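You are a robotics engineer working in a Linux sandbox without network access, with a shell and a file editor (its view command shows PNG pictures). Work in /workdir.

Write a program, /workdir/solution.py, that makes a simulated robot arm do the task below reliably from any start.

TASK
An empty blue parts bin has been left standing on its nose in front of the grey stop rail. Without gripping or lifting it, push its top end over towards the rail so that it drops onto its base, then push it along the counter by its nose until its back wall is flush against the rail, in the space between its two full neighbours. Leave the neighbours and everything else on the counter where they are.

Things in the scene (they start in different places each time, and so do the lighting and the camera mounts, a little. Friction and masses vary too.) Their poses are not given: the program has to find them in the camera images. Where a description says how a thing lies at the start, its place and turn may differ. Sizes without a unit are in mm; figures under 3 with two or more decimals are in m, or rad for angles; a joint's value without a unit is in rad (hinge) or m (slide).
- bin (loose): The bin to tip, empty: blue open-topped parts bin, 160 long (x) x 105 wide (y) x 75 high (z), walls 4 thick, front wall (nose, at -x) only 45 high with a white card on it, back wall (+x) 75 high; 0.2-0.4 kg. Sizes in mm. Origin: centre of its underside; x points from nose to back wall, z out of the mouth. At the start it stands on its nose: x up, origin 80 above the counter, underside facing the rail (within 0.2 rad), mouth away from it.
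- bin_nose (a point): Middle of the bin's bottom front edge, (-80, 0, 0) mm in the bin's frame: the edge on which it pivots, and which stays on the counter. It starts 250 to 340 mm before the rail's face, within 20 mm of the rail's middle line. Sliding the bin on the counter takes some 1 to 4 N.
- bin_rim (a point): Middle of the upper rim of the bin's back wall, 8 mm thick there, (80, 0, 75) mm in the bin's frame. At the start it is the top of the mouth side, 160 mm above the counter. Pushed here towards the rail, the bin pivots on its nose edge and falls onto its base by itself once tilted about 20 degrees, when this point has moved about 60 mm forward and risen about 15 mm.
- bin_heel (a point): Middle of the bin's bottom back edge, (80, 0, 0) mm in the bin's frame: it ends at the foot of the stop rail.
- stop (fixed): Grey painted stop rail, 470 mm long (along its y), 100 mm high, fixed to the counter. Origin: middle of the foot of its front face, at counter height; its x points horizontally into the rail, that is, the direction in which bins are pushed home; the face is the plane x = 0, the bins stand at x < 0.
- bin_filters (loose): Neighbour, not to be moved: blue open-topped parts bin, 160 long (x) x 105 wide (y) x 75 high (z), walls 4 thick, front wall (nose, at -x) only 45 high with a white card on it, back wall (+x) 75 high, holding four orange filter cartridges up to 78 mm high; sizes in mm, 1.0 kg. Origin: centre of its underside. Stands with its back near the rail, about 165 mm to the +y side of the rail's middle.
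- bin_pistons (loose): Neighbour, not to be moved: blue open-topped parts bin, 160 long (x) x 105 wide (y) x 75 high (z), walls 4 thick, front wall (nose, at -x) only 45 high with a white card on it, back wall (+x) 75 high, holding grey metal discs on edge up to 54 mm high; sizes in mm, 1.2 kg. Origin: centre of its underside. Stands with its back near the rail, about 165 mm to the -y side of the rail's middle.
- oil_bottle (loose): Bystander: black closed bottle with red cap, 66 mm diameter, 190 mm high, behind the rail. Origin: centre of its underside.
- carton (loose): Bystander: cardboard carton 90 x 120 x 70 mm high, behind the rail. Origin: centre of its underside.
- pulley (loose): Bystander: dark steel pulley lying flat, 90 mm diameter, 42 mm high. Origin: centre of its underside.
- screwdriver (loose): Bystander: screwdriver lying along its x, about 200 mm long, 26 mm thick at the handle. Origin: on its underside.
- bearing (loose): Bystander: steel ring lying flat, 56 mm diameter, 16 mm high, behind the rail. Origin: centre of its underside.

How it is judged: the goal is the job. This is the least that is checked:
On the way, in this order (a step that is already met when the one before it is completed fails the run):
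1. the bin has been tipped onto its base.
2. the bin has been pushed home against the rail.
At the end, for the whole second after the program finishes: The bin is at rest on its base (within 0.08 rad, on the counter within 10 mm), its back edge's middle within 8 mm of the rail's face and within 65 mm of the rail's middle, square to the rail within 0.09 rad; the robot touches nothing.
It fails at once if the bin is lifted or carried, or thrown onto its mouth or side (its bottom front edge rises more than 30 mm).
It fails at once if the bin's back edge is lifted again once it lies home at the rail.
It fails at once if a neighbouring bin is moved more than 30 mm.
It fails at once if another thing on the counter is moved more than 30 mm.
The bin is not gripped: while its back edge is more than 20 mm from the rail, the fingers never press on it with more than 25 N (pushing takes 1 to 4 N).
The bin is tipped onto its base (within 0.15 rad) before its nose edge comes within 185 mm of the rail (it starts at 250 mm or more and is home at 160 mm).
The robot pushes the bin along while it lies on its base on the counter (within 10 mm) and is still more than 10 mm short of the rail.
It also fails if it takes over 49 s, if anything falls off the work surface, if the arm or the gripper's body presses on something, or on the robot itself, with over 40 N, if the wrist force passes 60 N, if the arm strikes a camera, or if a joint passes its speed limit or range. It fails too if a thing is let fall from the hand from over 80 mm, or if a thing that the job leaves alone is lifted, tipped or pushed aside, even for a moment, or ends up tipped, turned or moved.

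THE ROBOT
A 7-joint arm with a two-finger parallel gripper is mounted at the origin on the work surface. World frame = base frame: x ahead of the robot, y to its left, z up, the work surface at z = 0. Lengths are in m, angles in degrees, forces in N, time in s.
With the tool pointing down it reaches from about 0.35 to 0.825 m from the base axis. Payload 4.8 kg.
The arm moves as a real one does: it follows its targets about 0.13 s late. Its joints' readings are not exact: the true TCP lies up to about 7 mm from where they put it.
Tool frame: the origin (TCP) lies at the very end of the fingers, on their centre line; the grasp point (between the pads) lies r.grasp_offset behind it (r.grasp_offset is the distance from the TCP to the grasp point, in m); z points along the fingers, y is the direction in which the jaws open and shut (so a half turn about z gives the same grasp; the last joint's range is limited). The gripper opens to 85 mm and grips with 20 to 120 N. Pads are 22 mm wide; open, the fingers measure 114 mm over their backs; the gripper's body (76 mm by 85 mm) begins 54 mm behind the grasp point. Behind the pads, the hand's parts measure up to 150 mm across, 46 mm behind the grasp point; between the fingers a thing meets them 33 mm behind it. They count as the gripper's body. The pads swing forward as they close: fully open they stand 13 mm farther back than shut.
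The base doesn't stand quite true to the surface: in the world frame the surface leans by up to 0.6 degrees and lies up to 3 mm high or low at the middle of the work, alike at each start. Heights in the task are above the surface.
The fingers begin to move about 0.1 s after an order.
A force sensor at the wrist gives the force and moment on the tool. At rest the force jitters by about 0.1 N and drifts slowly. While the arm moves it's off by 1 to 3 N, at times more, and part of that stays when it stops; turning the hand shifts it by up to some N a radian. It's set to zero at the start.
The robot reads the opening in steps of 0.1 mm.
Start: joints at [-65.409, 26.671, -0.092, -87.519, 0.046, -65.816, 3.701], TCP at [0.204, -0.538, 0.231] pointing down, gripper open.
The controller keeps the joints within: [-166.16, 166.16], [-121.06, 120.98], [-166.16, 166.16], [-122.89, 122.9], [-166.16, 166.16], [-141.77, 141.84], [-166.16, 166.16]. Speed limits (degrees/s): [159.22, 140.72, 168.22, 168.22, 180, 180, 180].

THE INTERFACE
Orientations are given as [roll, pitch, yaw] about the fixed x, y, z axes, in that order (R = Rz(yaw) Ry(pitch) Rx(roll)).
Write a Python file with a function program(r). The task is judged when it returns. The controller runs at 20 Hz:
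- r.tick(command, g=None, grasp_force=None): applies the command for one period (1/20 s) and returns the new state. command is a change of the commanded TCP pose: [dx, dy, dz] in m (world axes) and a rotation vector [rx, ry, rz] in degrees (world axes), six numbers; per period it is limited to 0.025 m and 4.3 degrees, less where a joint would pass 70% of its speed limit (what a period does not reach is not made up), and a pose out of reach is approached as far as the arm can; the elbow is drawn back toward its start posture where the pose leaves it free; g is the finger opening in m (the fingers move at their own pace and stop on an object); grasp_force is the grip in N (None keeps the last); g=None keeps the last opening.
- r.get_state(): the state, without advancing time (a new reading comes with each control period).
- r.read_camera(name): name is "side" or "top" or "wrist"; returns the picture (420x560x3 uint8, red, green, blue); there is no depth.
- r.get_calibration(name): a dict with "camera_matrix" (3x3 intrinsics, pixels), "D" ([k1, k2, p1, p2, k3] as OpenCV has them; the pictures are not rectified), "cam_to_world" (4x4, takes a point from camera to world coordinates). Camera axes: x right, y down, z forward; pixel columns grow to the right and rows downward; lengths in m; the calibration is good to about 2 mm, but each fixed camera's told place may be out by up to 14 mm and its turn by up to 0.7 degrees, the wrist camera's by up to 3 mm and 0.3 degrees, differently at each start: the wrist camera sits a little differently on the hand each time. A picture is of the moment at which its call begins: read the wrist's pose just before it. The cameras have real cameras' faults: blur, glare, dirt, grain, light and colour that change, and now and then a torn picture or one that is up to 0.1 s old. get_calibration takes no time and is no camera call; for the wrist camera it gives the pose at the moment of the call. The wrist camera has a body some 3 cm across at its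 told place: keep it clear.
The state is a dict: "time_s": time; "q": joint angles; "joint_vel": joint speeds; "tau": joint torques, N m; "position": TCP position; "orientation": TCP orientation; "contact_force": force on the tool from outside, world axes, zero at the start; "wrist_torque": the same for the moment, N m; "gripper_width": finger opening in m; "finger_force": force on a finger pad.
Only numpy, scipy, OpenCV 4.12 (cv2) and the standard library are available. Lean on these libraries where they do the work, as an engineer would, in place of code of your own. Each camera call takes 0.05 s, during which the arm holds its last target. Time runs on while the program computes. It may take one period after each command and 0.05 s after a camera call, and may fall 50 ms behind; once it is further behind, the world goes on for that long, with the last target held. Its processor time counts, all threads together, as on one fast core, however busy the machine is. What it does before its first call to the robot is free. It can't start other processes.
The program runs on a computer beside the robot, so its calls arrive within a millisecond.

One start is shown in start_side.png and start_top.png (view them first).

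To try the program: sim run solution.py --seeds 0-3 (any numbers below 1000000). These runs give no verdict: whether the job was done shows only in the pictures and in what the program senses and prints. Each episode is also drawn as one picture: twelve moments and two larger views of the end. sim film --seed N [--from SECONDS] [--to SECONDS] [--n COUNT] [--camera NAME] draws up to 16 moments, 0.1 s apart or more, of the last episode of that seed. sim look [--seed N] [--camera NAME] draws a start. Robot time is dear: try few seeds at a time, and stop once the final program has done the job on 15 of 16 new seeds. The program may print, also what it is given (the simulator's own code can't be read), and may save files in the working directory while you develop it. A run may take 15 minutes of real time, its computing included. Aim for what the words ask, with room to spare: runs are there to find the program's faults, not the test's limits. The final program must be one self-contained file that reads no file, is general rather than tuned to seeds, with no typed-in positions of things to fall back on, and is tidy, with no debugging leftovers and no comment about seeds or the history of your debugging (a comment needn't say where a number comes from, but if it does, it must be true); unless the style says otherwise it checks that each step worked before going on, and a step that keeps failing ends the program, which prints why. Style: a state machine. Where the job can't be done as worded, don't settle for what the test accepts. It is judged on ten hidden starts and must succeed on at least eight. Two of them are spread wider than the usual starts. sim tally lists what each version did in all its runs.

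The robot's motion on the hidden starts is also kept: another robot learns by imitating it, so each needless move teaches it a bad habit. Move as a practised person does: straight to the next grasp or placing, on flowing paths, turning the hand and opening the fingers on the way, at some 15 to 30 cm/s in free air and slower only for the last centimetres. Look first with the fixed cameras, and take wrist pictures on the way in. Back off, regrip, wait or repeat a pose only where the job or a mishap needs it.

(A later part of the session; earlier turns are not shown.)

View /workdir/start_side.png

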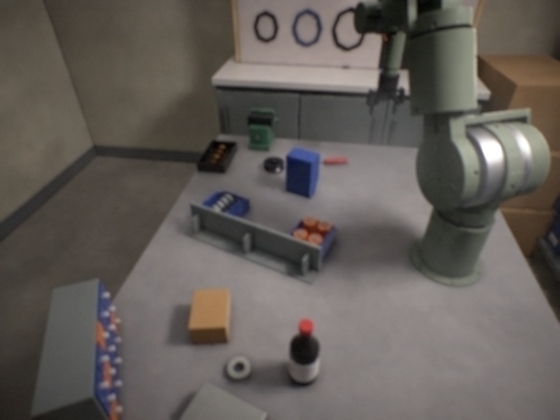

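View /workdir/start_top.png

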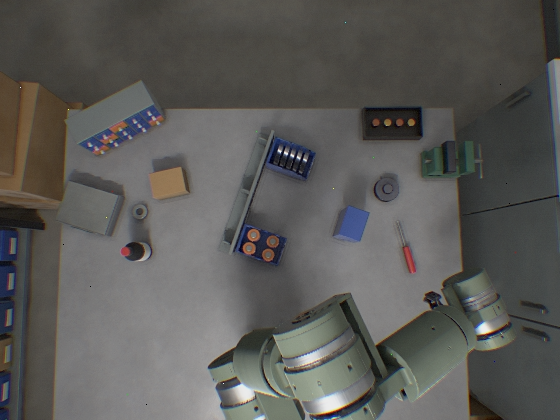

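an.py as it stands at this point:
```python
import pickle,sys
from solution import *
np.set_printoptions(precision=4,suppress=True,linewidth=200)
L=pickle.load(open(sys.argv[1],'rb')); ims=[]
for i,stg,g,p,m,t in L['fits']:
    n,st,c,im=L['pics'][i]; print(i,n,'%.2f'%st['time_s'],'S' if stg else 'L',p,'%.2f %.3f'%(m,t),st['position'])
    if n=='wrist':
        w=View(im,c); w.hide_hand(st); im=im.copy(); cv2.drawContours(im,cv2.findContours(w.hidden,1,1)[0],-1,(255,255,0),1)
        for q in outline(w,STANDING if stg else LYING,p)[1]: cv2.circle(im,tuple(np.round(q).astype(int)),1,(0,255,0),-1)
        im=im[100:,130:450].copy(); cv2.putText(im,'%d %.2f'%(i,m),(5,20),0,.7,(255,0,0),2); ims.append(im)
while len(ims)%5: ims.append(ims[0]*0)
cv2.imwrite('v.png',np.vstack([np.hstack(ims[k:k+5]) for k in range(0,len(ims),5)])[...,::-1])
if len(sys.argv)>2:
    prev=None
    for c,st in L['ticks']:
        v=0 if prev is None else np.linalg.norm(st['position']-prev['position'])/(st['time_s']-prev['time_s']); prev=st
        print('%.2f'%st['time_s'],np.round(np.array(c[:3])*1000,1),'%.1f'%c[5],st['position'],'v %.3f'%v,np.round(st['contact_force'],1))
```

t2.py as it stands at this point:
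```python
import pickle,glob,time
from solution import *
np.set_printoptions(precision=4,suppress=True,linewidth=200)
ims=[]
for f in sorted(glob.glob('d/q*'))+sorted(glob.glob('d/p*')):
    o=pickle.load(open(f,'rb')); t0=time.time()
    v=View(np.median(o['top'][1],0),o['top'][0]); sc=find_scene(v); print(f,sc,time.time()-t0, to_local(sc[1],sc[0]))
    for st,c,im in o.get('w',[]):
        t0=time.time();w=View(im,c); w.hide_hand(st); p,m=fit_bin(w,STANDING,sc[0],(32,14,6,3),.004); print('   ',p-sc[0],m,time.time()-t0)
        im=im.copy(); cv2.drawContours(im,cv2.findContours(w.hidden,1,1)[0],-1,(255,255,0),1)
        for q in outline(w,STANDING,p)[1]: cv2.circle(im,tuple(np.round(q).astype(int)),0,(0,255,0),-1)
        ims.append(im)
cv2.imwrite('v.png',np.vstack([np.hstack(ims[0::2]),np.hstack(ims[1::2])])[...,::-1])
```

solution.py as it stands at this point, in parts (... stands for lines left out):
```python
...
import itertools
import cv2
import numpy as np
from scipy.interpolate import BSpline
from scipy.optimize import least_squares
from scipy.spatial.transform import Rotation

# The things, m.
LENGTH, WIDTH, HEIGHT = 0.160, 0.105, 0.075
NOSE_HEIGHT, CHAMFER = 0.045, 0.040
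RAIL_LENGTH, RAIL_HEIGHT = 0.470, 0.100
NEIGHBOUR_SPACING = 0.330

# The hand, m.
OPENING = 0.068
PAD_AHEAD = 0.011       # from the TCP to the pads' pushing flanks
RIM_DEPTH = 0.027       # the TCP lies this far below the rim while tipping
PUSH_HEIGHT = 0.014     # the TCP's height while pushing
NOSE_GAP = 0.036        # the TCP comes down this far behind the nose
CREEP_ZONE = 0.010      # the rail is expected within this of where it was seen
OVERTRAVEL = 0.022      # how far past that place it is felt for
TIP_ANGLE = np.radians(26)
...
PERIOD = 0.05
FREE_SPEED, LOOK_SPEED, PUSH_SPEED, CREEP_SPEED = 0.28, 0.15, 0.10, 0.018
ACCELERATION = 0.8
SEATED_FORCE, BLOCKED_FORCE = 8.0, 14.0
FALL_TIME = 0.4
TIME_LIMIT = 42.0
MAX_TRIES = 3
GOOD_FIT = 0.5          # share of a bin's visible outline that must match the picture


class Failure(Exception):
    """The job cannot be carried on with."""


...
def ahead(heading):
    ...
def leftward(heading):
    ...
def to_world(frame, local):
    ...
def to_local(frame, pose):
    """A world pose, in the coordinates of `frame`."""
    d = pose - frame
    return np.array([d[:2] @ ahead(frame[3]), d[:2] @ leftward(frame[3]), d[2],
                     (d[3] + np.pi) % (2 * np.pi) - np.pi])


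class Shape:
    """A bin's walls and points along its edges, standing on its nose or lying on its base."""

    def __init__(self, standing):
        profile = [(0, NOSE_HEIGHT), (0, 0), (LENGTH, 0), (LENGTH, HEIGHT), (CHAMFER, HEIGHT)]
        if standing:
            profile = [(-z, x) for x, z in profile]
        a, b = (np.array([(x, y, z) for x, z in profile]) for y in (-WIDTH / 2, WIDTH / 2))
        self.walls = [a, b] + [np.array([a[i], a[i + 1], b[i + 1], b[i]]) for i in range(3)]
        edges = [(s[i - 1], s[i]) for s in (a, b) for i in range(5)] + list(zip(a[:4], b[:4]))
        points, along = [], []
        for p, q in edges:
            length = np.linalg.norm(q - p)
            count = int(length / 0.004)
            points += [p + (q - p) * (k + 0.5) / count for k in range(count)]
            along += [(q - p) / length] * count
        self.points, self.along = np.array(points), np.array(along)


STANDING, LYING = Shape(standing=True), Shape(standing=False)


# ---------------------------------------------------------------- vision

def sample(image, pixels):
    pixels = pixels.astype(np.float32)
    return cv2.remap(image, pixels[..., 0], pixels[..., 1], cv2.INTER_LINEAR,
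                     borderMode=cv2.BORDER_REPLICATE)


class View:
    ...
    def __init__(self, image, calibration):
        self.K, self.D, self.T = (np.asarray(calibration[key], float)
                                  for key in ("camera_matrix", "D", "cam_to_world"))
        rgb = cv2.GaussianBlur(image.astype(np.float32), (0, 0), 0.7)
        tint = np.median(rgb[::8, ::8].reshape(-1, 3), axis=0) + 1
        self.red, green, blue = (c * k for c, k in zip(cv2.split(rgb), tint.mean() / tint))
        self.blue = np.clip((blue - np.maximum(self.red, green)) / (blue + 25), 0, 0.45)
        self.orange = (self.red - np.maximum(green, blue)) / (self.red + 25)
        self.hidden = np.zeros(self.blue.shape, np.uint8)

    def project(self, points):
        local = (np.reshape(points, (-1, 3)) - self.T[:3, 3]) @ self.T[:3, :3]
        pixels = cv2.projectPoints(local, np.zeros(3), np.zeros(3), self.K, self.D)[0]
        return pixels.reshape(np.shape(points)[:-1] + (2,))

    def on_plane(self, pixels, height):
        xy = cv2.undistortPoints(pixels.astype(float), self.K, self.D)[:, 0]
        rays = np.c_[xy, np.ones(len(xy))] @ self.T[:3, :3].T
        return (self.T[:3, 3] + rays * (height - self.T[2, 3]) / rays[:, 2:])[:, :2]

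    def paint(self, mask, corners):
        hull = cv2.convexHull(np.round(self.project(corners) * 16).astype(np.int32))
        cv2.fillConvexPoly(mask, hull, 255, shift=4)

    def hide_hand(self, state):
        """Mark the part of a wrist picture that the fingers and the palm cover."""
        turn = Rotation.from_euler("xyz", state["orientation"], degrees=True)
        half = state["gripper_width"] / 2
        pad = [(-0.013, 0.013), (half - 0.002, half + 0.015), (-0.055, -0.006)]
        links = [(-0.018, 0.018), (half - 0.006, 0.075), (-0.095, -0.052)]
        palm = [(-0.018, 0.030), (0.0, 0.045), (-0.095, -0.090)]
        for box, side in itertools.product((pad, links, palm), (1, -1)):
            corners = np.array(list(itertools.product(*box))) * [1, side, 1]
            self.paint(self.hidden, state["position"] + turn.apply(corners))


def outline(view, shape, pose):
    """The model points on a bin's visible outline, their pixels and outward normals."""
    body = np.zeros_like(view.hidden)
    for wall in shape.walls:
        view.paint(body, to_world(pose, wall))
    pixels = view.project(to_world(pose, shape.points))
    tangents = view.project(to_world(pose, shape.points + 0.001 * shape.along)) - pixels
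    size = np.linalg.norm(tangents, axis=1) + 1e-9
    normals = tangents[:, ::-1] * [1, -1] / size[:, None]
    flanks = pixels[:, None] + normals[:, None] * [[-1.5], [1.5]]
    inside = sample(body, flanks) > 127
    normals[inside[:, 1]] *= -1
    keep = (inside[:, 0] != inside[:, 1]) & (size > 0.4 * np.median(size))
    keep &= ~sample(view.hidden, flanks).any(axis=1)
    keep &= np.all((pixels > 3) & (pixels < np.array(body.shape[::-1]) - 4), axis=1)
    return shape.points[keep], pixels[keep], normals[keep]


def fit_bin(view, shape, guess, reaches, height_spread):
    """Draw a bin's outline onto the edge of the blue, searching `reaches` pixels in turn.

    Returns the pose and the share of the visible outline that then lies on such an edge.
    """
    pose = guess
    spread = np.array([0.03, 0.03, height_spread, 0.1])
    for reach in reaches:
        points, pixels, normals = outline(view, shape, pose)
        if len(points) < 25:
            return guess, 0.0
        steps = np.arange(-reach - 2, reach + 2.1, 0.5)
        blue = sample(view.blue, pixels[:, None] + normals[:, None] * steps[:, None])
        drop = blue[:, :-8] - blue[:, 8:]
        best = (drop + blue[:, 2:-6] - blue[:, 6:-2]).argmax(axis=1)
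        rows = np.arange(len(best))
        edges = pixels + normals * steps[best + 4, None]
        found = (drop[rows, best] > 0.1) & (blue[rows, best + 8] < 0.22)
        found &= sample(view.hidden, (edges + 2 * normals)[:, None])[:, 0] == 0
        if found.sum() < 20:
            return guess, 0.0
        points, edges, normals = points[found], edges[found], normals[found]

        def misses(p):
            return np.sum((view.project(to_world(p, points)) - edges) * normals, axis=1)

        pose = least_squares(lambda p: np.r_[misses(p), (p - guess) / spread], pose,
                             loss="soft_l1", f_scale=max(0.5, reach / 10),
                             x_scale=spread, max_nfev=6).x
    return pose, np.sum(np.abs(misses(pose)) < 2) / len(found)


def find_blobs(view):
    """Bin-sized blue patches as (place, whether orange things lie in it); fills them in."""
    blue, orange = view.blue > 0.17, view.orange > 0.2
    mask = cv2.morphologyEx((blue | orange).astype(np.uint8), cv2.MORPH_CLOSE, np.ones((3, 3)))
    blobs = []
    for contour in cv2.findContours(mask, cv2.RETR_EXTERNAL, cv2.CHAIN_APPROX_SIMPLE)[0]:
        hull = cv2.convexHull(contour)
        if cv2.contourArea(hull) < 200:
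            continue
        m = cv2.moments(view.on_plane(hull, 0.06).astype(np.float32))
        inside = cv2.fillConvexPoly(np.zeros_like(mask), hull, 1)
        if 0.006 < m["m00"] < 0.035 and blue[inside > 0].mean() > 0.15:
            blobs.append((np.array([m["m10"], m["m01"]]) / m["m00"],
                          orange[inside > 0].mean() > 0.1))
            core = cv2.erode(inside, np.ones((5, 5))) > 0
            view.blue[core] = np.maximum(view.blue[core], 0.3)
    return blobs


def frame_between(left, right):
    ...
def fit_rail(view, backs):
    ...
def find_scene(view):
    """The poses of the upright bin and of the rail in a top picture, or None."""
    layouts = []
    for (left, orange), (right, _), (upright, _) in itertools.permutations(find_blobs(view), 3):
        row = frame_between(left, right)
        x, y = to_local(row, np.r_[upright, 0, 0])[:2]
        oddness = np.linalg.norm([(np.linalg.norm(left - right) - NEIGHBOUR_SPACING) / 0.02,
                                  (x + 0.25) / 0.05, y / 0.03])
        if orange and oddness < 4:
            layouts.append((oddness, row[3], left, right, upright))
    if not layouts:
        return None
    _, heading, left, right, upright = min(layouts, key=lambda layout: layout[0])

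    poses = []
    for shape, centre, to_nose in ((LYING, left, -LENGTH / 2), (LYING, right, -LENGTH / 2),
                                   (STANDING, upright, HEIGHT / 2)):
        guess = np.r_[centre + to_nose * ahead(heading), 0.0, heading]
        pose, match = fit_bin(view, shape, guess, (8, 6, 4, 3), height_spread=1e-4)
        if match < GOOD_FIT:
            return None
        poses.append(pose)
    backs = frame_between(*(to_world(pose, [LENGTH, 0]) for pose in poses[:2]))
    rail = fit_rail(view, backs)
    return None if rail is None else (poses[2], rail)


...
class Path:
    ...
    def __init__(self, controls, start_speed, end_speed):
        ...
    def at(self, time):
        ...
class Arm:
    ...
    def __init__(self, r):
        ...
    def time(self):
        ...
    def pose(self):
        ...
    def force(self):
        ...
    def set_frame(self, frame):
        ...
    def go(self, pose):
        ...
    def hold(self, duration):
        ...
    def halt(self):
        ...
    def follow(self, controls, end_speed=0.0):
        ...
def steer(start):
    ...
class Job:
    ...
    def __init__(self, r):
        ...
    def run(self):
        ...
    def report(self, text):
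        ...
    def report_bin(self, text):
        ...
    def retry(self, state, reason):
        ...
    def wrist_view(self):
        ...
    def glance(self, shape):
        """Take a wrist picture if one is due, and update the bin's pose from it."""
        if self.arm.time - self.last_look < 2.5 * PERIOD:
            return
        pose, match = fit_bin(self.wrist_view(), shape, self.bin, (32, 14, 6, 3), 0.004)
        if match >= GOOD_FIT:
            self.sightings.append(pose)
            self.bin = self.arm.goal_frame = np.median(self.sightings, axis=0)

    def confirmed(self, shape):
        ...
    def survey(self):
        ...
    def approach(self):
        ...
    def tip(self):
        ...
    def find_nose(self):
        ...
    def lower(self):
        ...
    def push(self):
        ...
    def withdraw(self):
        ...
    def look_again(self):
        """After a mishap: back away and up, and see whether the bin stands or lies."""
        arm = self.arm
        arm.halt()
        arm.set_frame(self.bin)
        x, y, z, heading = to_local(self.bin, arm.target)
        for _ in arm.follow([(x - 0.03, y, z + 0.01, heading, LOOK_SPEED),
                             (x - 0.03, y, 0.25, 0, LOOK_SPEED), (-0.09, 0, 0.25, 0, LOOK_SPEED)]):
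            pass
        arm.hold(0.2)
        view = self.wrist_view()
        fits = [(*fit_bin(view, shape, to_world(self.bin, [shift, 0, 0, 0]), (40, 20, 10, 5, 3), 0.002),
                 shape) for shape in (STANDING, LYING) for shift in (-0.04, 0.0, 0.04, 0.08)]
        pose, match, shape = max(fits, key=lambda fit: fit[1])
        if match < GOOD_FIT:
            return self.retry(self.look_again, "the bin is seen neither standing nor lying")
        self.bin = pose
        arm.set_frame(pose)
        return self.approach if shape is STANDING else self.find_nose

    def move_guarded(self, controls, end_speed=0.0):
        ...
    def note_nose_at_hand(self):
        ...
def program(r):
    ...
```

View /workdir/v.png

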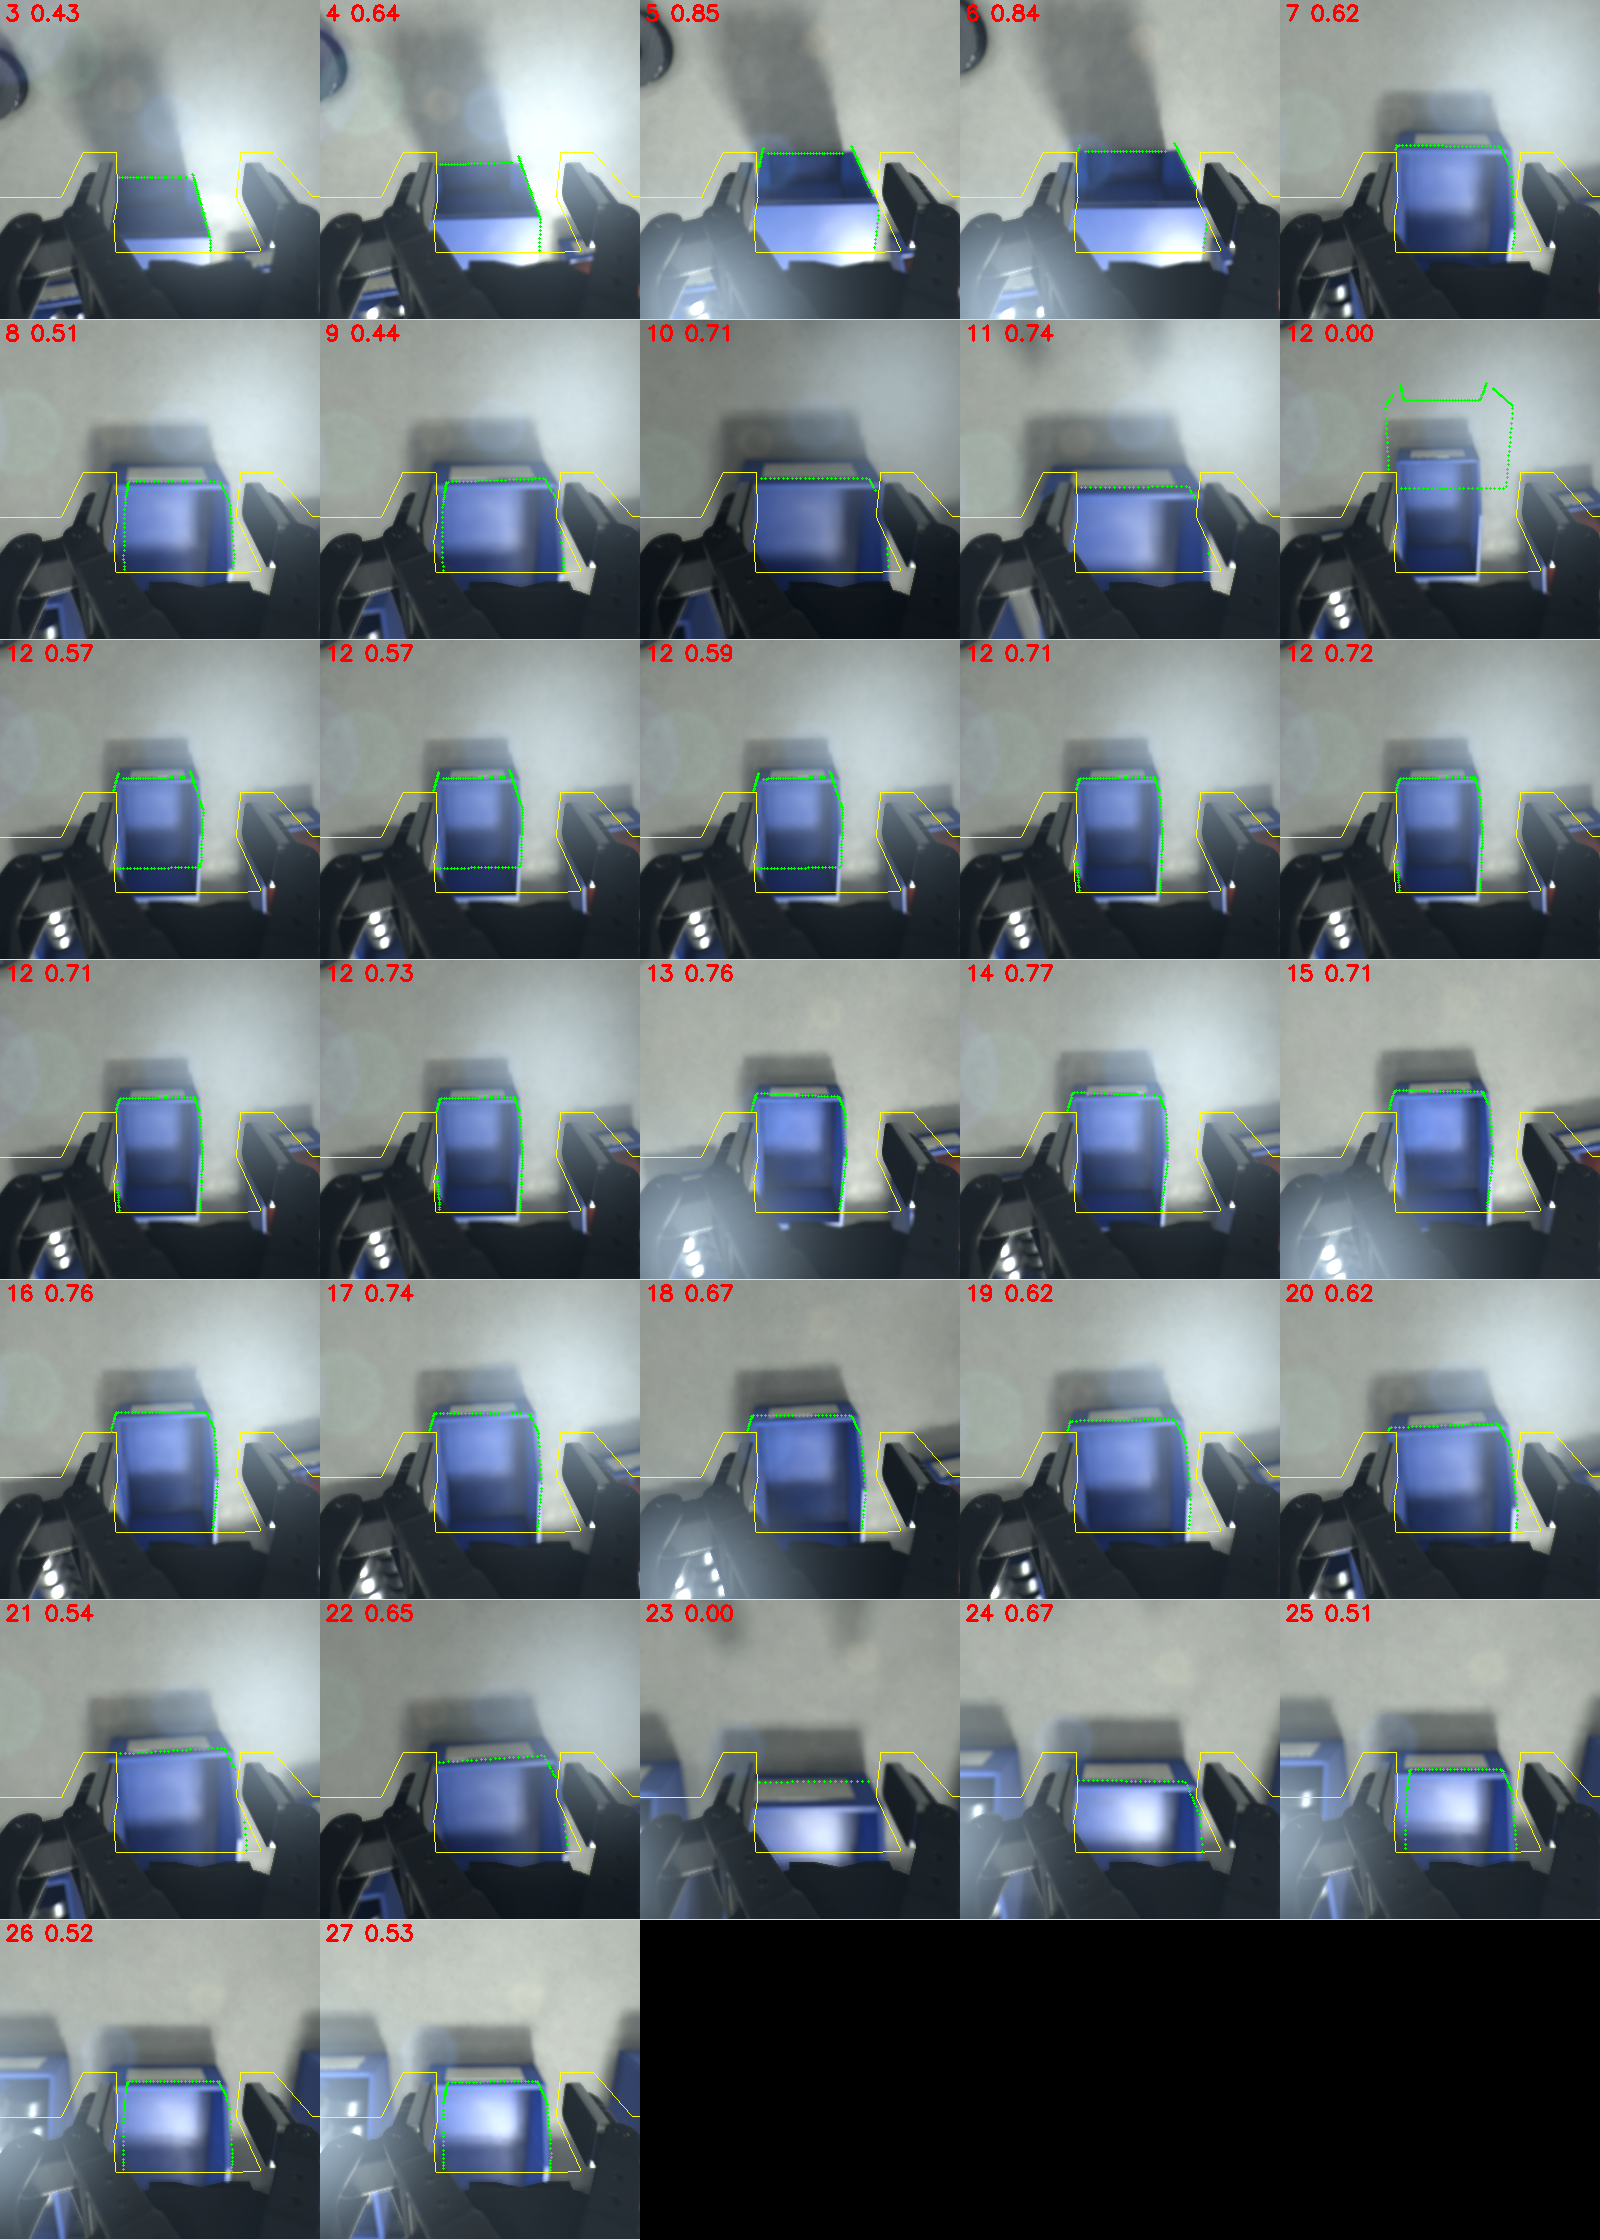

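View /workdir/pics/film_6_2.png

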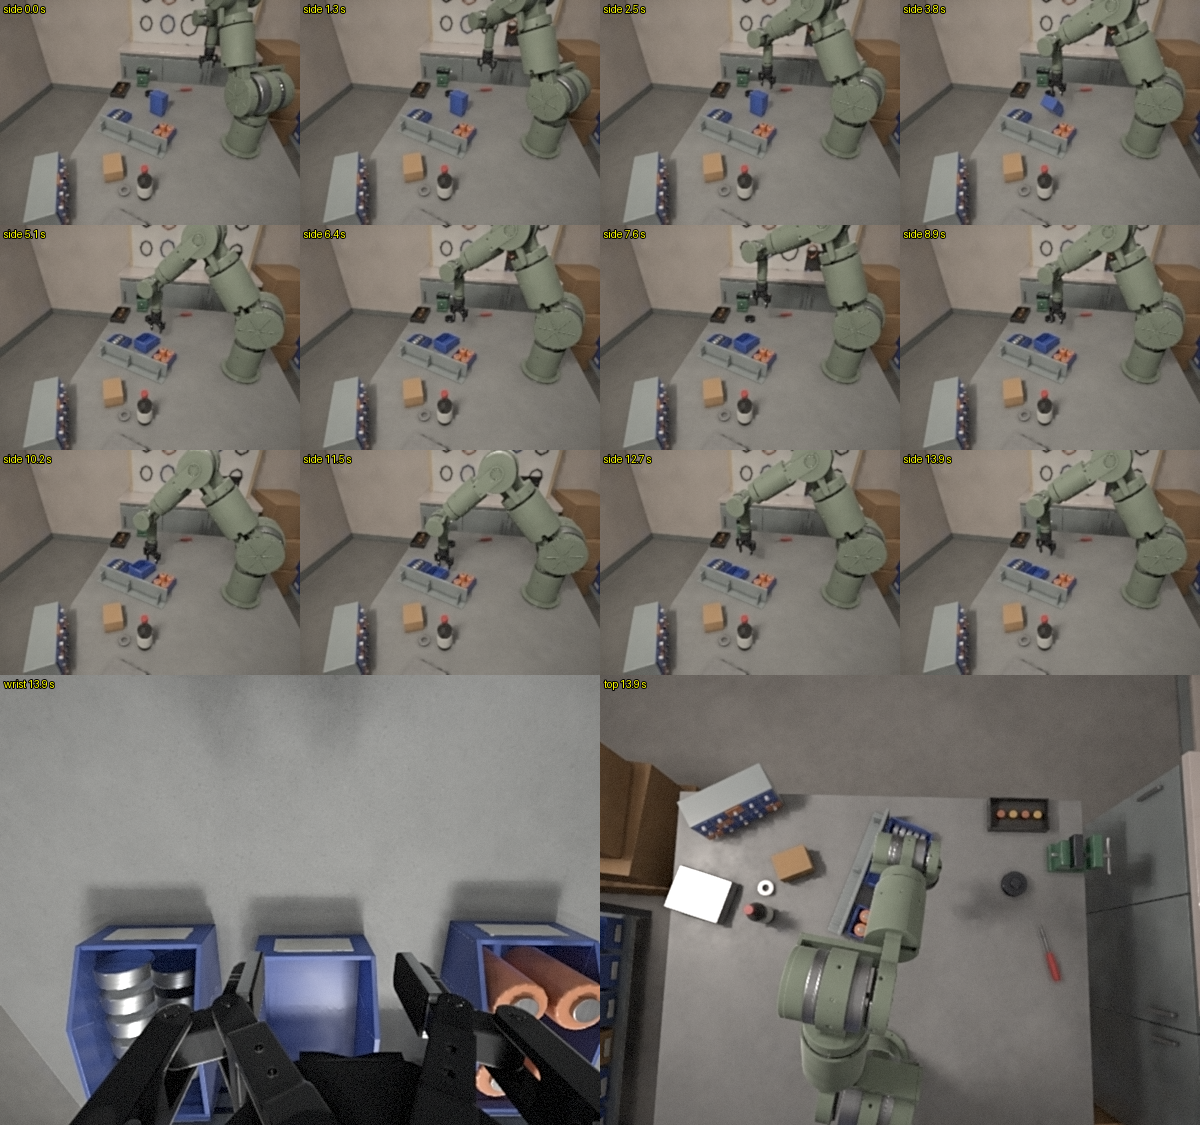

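```bash
cd /workdir; cat > t3.py <<'E'
import pickle
from solution import *
L=pickle.load(open('d/r_5694.pkl','rb')); a=[];b=[]
for i in (3,5,7,10,22,23,26):
    n,st,c,im=L['pics'][i]; w=View(im,c); a.append(np.clip(w.blue[180:400,170:430]*500,0,255))
st=[s for c,s in L['ticks'] if abs(s['time_s']-11.4)<.02][0]
pose=np.r_[st['position'][:2],0,np.radians(st['orientation'][2]%360-180)]; pose=to_world(pose,[.011,0,0,0])
for i in (24,25,26):
    n,st,c,im=L['pics'][i]; w=View(im,c)
    y,z=np.meshgrid(np.arange(-.075,.075,.00025),np.arange(.06,-.015,-.00025))
    r=sample(im,w.project(to_world(pose,np.dstack([0*y,y,z])))); r[::40,::4]=(255,0,0); r[::4,20::40]=(255,0,0); b.append(r)
cv2.imwrite('v.png',np.hstack(a).astype(np.uint8)); cv2.imwrite('v2.png',np.hstack(b)[...,::-1])
E
python3 t3.py
```

View /workdir/v.png

View /workdir/v2.png

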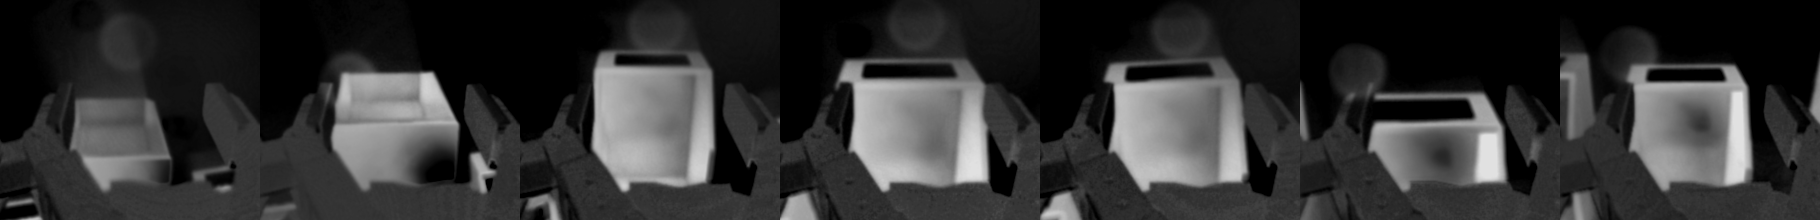

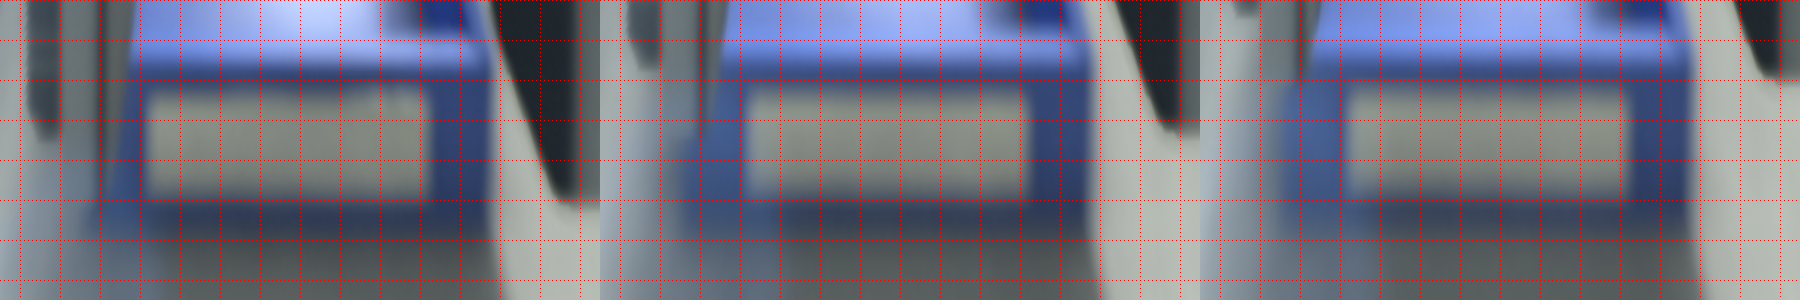

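```bash
cd /workdir; python3 - <<'E'
s=open('solution.py').read()
def rep(a,b):
    global s
    assert a in s,a
    s=s.replace(a,b)
def between(a,b,new):
    global s
    s=s[:s.index(a)]+new+s[s.index(b):]
rep("NOSE_HEIGHT, CHAMFER = 0.045, 0.040\n","NOSE_HEIGHT, CHAMFER = 0.045, 0.040\nCARD_WIDTH, CARD_HEIGHT = 0.070, 0.028\n")
between("class Shape:","STANDING, LYING =",'''class Shape:
    """A bin's walls and points along its edges, standing on its nose or lying on its base."""

    def __init__(self, standing, card=False):
        profile = [(0, NOSE_HEIGHT), (0, 0), (LENGTH, 0), (LENGTH, HEIGHT), (CHAMFER, HEIGHT)]
        if standing:
            profile = [(-z, x) for x, z in profile]
        a, b = (np.array([(x, y, z) for x, z in profile]) for y in (-WIDTH / 2, WIDTH / 2))
        self.walls = [a, b] + [np.array([a[i], a[i + 1], b[i + 1], b[i]]) for i in range(3)]
        edges = [(s[i - 1], s[i]) for s in (a, b) for i in range(5)] + list(zip(a[:4], b[:4]))
        self.card = None
        if card:
            self.card = np.array([(0, y * CARD_WIDTH / 2, (NOSE_HEIGHT + z * CARD_HEIGHT) / 2)
                                  for y, z in ((-1, -1), (-1, 1), (1, 1), (1, -1))])
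            edges += [(self.card[i - 1], self.card[i]) for i in range(4)]
        points, along = [], []
        for p, q in edges:
            length = np.linalg.norm(q - p)
            count = int(length / 0.004)
            points += [p + (q - p) * (k + 0.5) / count for k in range(count)]
            along += [(q - p) / length] * count
        self.points, self.along = np.array(points), np.array(along)


''')
rep("STANDING, LYING = Shape(standing=True), Shape(standing=False)","""STANDING = Shape(standing=True)
LYING = Shape(standing=False, card=True)
NEIGHBOUR = Shape(standing=False)       # seen from above only, where its card does not show""")
rep("        self.hidden = np.zeros(self.blue.shape, np.uint8)\n","")
rep('''    def paint(self, mask, corners):
        hull = cv2.convexHull(np.round(self.project(corners) * 16).astype(np.int32))
        cv2.fillConvexPoly(mask, hull, 255, shift=4)
''','''    def paint(self, image, corners, value):
        hull = cv2.convexHull(np.round(self.project(corners) * 16).astype(np.int32))
        cv2.fillConvexPoly(image, hull, value, shift=4)
''')
rep('"""Mark the part of a wrist picture that the fingers and the palm cover."""','"""Blank out (NaN) the part of a wrist picture that the fingers and the palm cover."""')
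rep('self.paint(self.hidden, state["position"] + turn.apply(corners))','self.paint(self.blue, state["position"] + turn.apply(corners), np.nan)')
rep('''        pixels = cv2.projectPoints(local, np.zeros(3), np.zeros(3), self.K, self.D)[0]''','''        pixels = cv2.projectPoints(local, np.zeros(3), np.zeros(3), self.K, self.D)[0]''')
rep("borderMode=cv2.BORDER_REPLICATE)","borderMode=cv2.BORDER_CONSTANT, borderValue=np.nan)")
between("def outline(","def find_blobs",'''def outline(view, shape, pose):
    """The model points on the border of a bin's blue, their pixels and outward normals."""
    body = np.zeros_like(view.blue)
    for wall in shape.walls:
        view.paint(body, to_world(pose, wall), 1)
    if shape.card is not None:
        view.paint(body, to_world(pose, shape.card), 0)
    pixels = view.project(to_world(pose, shape.points))
    tangents = view.project(to_world(pose, shape.points + 0.001 * shape.along)) - pixels
    size = np.linalg.norm(tangents, axis=1) + 1e-9
    normals = tangents[:, ::-1] * [1, -1] / size[:, None]
    inside = sample(body, pixels[:, None] + normals[:, None] * [[-1.5], [1.5]]) > 0.5
    normals[inside[:, 1]] *= -1
    keep = (inside[:, 0] != inside[:, 1]) & (size > 0.3 * np.median(size))
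    return shape.points[keep], pixels[keep], normals[keep]


def shifted(pose, change):
    """A pose changed by (forward, leftward, turn) in its own frame."""
    return to_world(pose, [change[0], change[1], 0.0, change[2]])


def search_bin(view, shape, guess, span):
    """The pose on a grid within `span` of `guess` whose outline has most blue just inside."""
    points, pixels, normals = (part[::2] for part in outline(view, shape, guess))
    if len(points) == 0:
        return guess
    rates = np.array([view.project(to_world(shifted(guess, step), points)) - pixels
                      for step in 0.001 * np.eye(3)], np.float32) / 0.001
    axes = [np.linspace(-limit, limit, count) for limit, count in zip(span, (25, 21, 7))]
    grid = np.stack(np.meshgrid(*axes), axis=-1).reshape(-1, 3).astype(np.float32)
    moves = np.tensordot(grid, rates, 1)
    inner, outer = (sample(view.blue, moves + (pixels + k * normals).astype(np.float32))
                    for k in (-2, 2))
    return shifted(guess, grid[np.nansum(inner - outer, axis=1).argmax()])


def fit_bin(view, shape, guess, span):
    """A bin's pose, and the share of its visible outline that lies on an edge of the blue."""
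    pose = search_bin(view, shape, guess, span)
    for reach in (5, 3):
        points, pixels, normals = outline(view, shape, pose)
        steps = np.arange(-reach - 2, reach + 2.1, 0.5)
        if len(points) < MIN_POINTS:
            return guess, 0.0
        blue = sample(view.blue, pixels[:, None] + normals[:, None] * steps[:, None])
        visible = ~np.isnan(blue).any(axis=1)
        drop = blue[:, :-8] - blue[:, 8:]
        best = (drop + blue[:, 2:-6] - blue[:, 6:-2]).argmax(axis=1)
        found = visible & (drop[np.arange(len(best)), best] > 0.08)
        if found.sum() < MIN_POINTS:
            return guess, 0.0
        edges = pixels + normals * steps[best + 4, None]
        points, edges, normals = points[found], edges[found], normals[found]

        def misses(change):
            model = view.project(to_world(shifted(pose, change), points))
            return np.sum((model - edges) * normals, axis=1)

        fit = least_squares(misses, np.zeros(3), loss="soft_l1", x_scale=span, max_nfev=6)
        pose = shifted(pose, fit.x)
    return pose, np.sum(np.abs(fit.fun) < 2.5) / visible.sum()


''')
rep("GOOD_FIT = 0.5 ","MIN_POINTS = 20\nGOOD_FIT = 0.6 ")
rep("""in ((LYING, left, -LENGTH / 2), (LYING, right, -LENGTH / 2),
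""","""in ((NEIGHBOUR, left, -LENGTH / 2), (NEIGHBOUR, right, -LENGTH / 2),
""")
rep("(8, 6, 4, 3), height_spread=1e-4)","(0.025, 0.02, 0.24))")
rep("self.bin, (32, 14, 6, 3), 0.004)","self.bin, (0.032, 0.028, 0.09))")
rep("(40, 20, 10, 5, 3), 0.002)","(0.03, 0.03, 0.24))")
open('solution.py','w').write(s)
E
cat > an.py <<'E'
import pickle,sys,time
from solution import *
np.set_printoptions(precision=4,suppress=True,linewidth=200)
L=pickle.load(open(sys.argv[1],'rb')); ims=[]; done=set()
for i,stg,g,p,m,t in L['fits']:
    n,st,c,im=L['pics'][i]
    if n=='wrist':
        sh=STANDING if stg else LYING
        t=time.process_time(); w=View(im,c); w.hide_hand(st)
        if 'r' in sys.argv[2:]:
            if i in done: continue
            done.add(i)
            if i==12: sh=LYING
            g=L['fits'][2][3] if i<23 else L['fits'][-5][2]*[1,1,0,1]
            p,m=fit_bin(w,sh,g,(.032,.028,.09))
        t=time.process_time()-t
        im=im.copy(); cv2.drawContours(im,cv2.findContours(np.isnan(w.blue).astype(np.uint8),1,1)[0],-1,(255,255,0),1)
        for q in outline(w,sh,p)[1]: cv2.circle(im,tuple(np.round(q).astype(int)),0,(0,255,0),2)
        im=im[160:,130:450].copy(); cv2.putText(im,'%d %.2f'%(i,m),(5,20),0,.7,(255,0,0),2); ims.append(im)
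    print(i,n,'%.2f'%st['time_s'],'S' if stg else 'L',p,'%.2f %.3f'%(m,t),st['position'])
while len(ims)%5: ims.append(ims[0]*0)
cv2.imwrite('v.png',np.vstack([np.hstack(ims[k:k+5]) for k in range(0,len(ims),5)])[...,::-1])
if 't' in sys.argv[2:]:
    prev=None
    for c,st in L['ticks']:
        v=0 if prev is None else np.linalg.norm(st['position']-prev['position'])/(st['time_s']-prev['time_s']); prev=st
        print('%.2f'%st['time_s'],np.round(np.array(c[:3])*1000,1),'%.1f'%c[5],st['position'],'v %.3f'%v,np.round(st['contact_force'],1))
E
python3 an.py d/r_5694.pkl r
cat > t2.py <<'E'
import pickle,glob,time
from solution import *
np.set_printoptions(precision=4,suppress=True,linewidth=200)
for f in sorted(glob.glob('d/q*'))+sorted(glob.glob('d/p*')):
    o=pickle.load(open(f,'rb')); t0=time.time()
    v=View(np.median(o['top'][1],0),o['top'][0]); sc=find_scene(v); print(f,sc,time.time()-t0, to_local(sc[1],sc[0]))
    for st,c,im in o.get('w',[]):
        t0=time.time();w=View(im,c); w.hide_hand(st); p,m=fit_bin(w,STANDING,sc[0],(.032,.028,.09)); print('   ',p-sc[0],m,time.time()-t0)
E
python3 t2.py
```

View /workdir/v.png

```text
2 top 0.10 L [ 0.4376 -0.0512  0.      1.1959] 0.89 0.032 [ 0.2039 -0.5371  0.2306]
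2 top 0.10 L [ 0.7565 -0.1661  0.      1.2309] 0.98 0.028 [ 0.2039 -0.5371  0.2306]
2 top 0.10 S [ 0.5502 -0.217  -0.      1.0337] 0.94 0.028 [ 0.2039 -0.5371  0.2306]
3 wrist 1.77 S [ 0.545  -0.2132 -0.      1.0514] 0.60 0.081 [ 0.4401 -0.3699  0.2308]
4 wrist 1.93 S [ 0.545  -0.2127 -0.      1.0572] 0.72 0.083 [ 0.4577 -0.3503  0.2256]
5 wrist 2.08 S [ 0.5464 -0.2123 -0.      1.0355] 0.80 0.083 [ 0.4773 -0.3377  0.2171]
6 wrist 2.23 S [ 0.5468 -0.2121 -0.      1.0283] 0.81 0.079 [ 0.4847 -0.3276  0.1972]
7 wrist 4.28 L [ 0.5502 -0.204  -0.      1.0241] 0.73 0.095 [ 0.5382 -0.2359  0.1377]
8 wrist 4.42 L [ 0.5505 -0.2045 -0.      1.0388] 0.82 0.095 [ 0.5312 -0.2384  0.1199]
9 wrist 4.58 L [ 0.5502 -0.2047 -0.      1.045 ] 0.79 0.067 [ 0.5366 -0.2338  0.1078]
10 wrist 4.72 L [ 0.5498 -0.205  -0.      1.0463] 0.86 0.081 [ 0.5398 -0.2211  0.0856]
11 wrist 4.88 L [ 0.5497 -0.205  -0.      1.057 ] 0.89 0.082 [ 0.5373 -0.2139  0.0632]
12 wrist 7.28 S [ 0.5536 -0.202  -0.      1.075 ] 0.78 0.112 [ 0.5139 -0.2585  0.2374]
13 wrist 7.85 L [ 0.5528 -0.2022 -0.      1.036 ] 0.99 0.109 [ 0.522  -0.2483  0.214 ]
14 wrist 8.00 L [ 0.5529 -0.2015 -0.      1.038 ] 0.73 0.109 [ 0.5246 -0.241   0.2003]
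15 wrist 8.15 L [ 0.5527 -0.2021 -0.      1.0353] 0.99 0.094 [ 0.5283 -0.2366  0.1946]
16 wrist 8.30 L [ 0.5528 -0.2013 -0.      1.0291] 0.77 0.081 [ 0.5304 -0.2354  0.1874]
17 wrist 8.45 L [ 0.5528 -0.2014 -0.      1.0333] 0.74 0.093 [ 0.5329 -0.2316  0.1736]
18 wrist 8.60 L [ 0.5527 -0.2024 -0.      1.0308] 0.98 0.081 [ 0.5347 -0.2287  0.1577]
19 wrist 8.75 L [ 0.5528 -0.2016 -0.      1.0258] 0.82 0.080 [ 0.5365 -0.2273  0.1433]
20 wrist 8.90 L [ 0.5529 -0.202  -0.      1.0419] 0.76 0.093 [ 0.5377 -0.2268  0.1294]
21 wrist 9.05 L [ 0.5529 -0.2023 -0.      1.0553] 0.81 0.080 [ 0.5388 -0.2256  0.1146]
22 wrist 9.20 L [ 0.5528 -0.2026 -0.      1.0584] 0.83 0.080 [ 0.5389 -0.2252  0.0994]
23 wrist 12.00 L [ 0.6146 -0.1019  0.      1.2334] 0.98 0.079 [ 0.5955 -0.1357  0.0627]
24 wrist 12.15 L [ 0.6143 -0.1018  0.      1.2215] 1.00 0.067 [ 0.5992 -0.1385  0.0898]
25 wrist 12.30 L [ 0.6144 -0.1015  0.      1.2213] 1.00 0.066 [ 0.5984 -0.1393  0.1097]
26 wrist 12.45 L [ 0.6143 -0.1011  0.      1.2276] 1.00 0.079 [ 0.5986 -0.1399  0.1237]
27 wrist 12.60 L [ 0.6145 -0.1008  0.      1.232 ] 0.99 0.082 [ 0.5979 -0.1395  0.1258]
d/q_2177.pkl (array([ 0.5505, -0.2171,  0.    ,  1.0396]), array([0.6571, 0.0529, 0.    , 1.2254])) 0.16017651557922363 [-0.2901  0.0088  0.     -0.1858]
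    [-0.0062  0.0064  0.      0.0223] 0.8555555555555555 0.02891683578491211
    [-0.0066  0.0066  0.      0.0137] 0.8607594936708861 0.028479337692260742
d/q_2179.pkl (array([ 0.5678, -0.2142,  0.    ,  1.1812]), array([0.6257, 0.1168, 0.    , 1.3791])) 0.13418006896972656 [-0.3359 -0.0063  0.     -0.198 ]
    [-0.0009  0.0179  0.      0.06  ] 0.8867924528301887 0.027335643768310547
    [-0.0011  0.0181  0.      0.0684] 0.8774193548387097 0.026427268981933594
d/q_2180.pkl (array([ 0.5101, -0.2314,  0.    ,  1.0691]), array([0.6032, 0.036 , 0.    , 1.2185])) 0.12175250053405762 [-0.2831 -0.0049  0.     -0.1495]
    [ 0.0146 -0.0066  0.      0.0095] 0.7898089171974523 0.025979995727539062
    [ 0.0144 -0.0064  0.      0.0021] 0.7880794701986755 0.024358749389648438
d/p0_866.pkl (array([ 0.6596, -0.1344,  0.    ,  1.4186]), array([0.6843, 0.1753, 0.    , 1.4854])) 0.13541126251220703 [-0.3107 -0.0018  0.     -0.0668]
d/p1_865.pkl (array([ 0.4798, -0.1326,  0.    ,  1.2821]), array([0.5958, 0.1087, 0.    , 1.1983])) 0.12035918235778809 [-0.267   0.0203  0.      0.0838]
```

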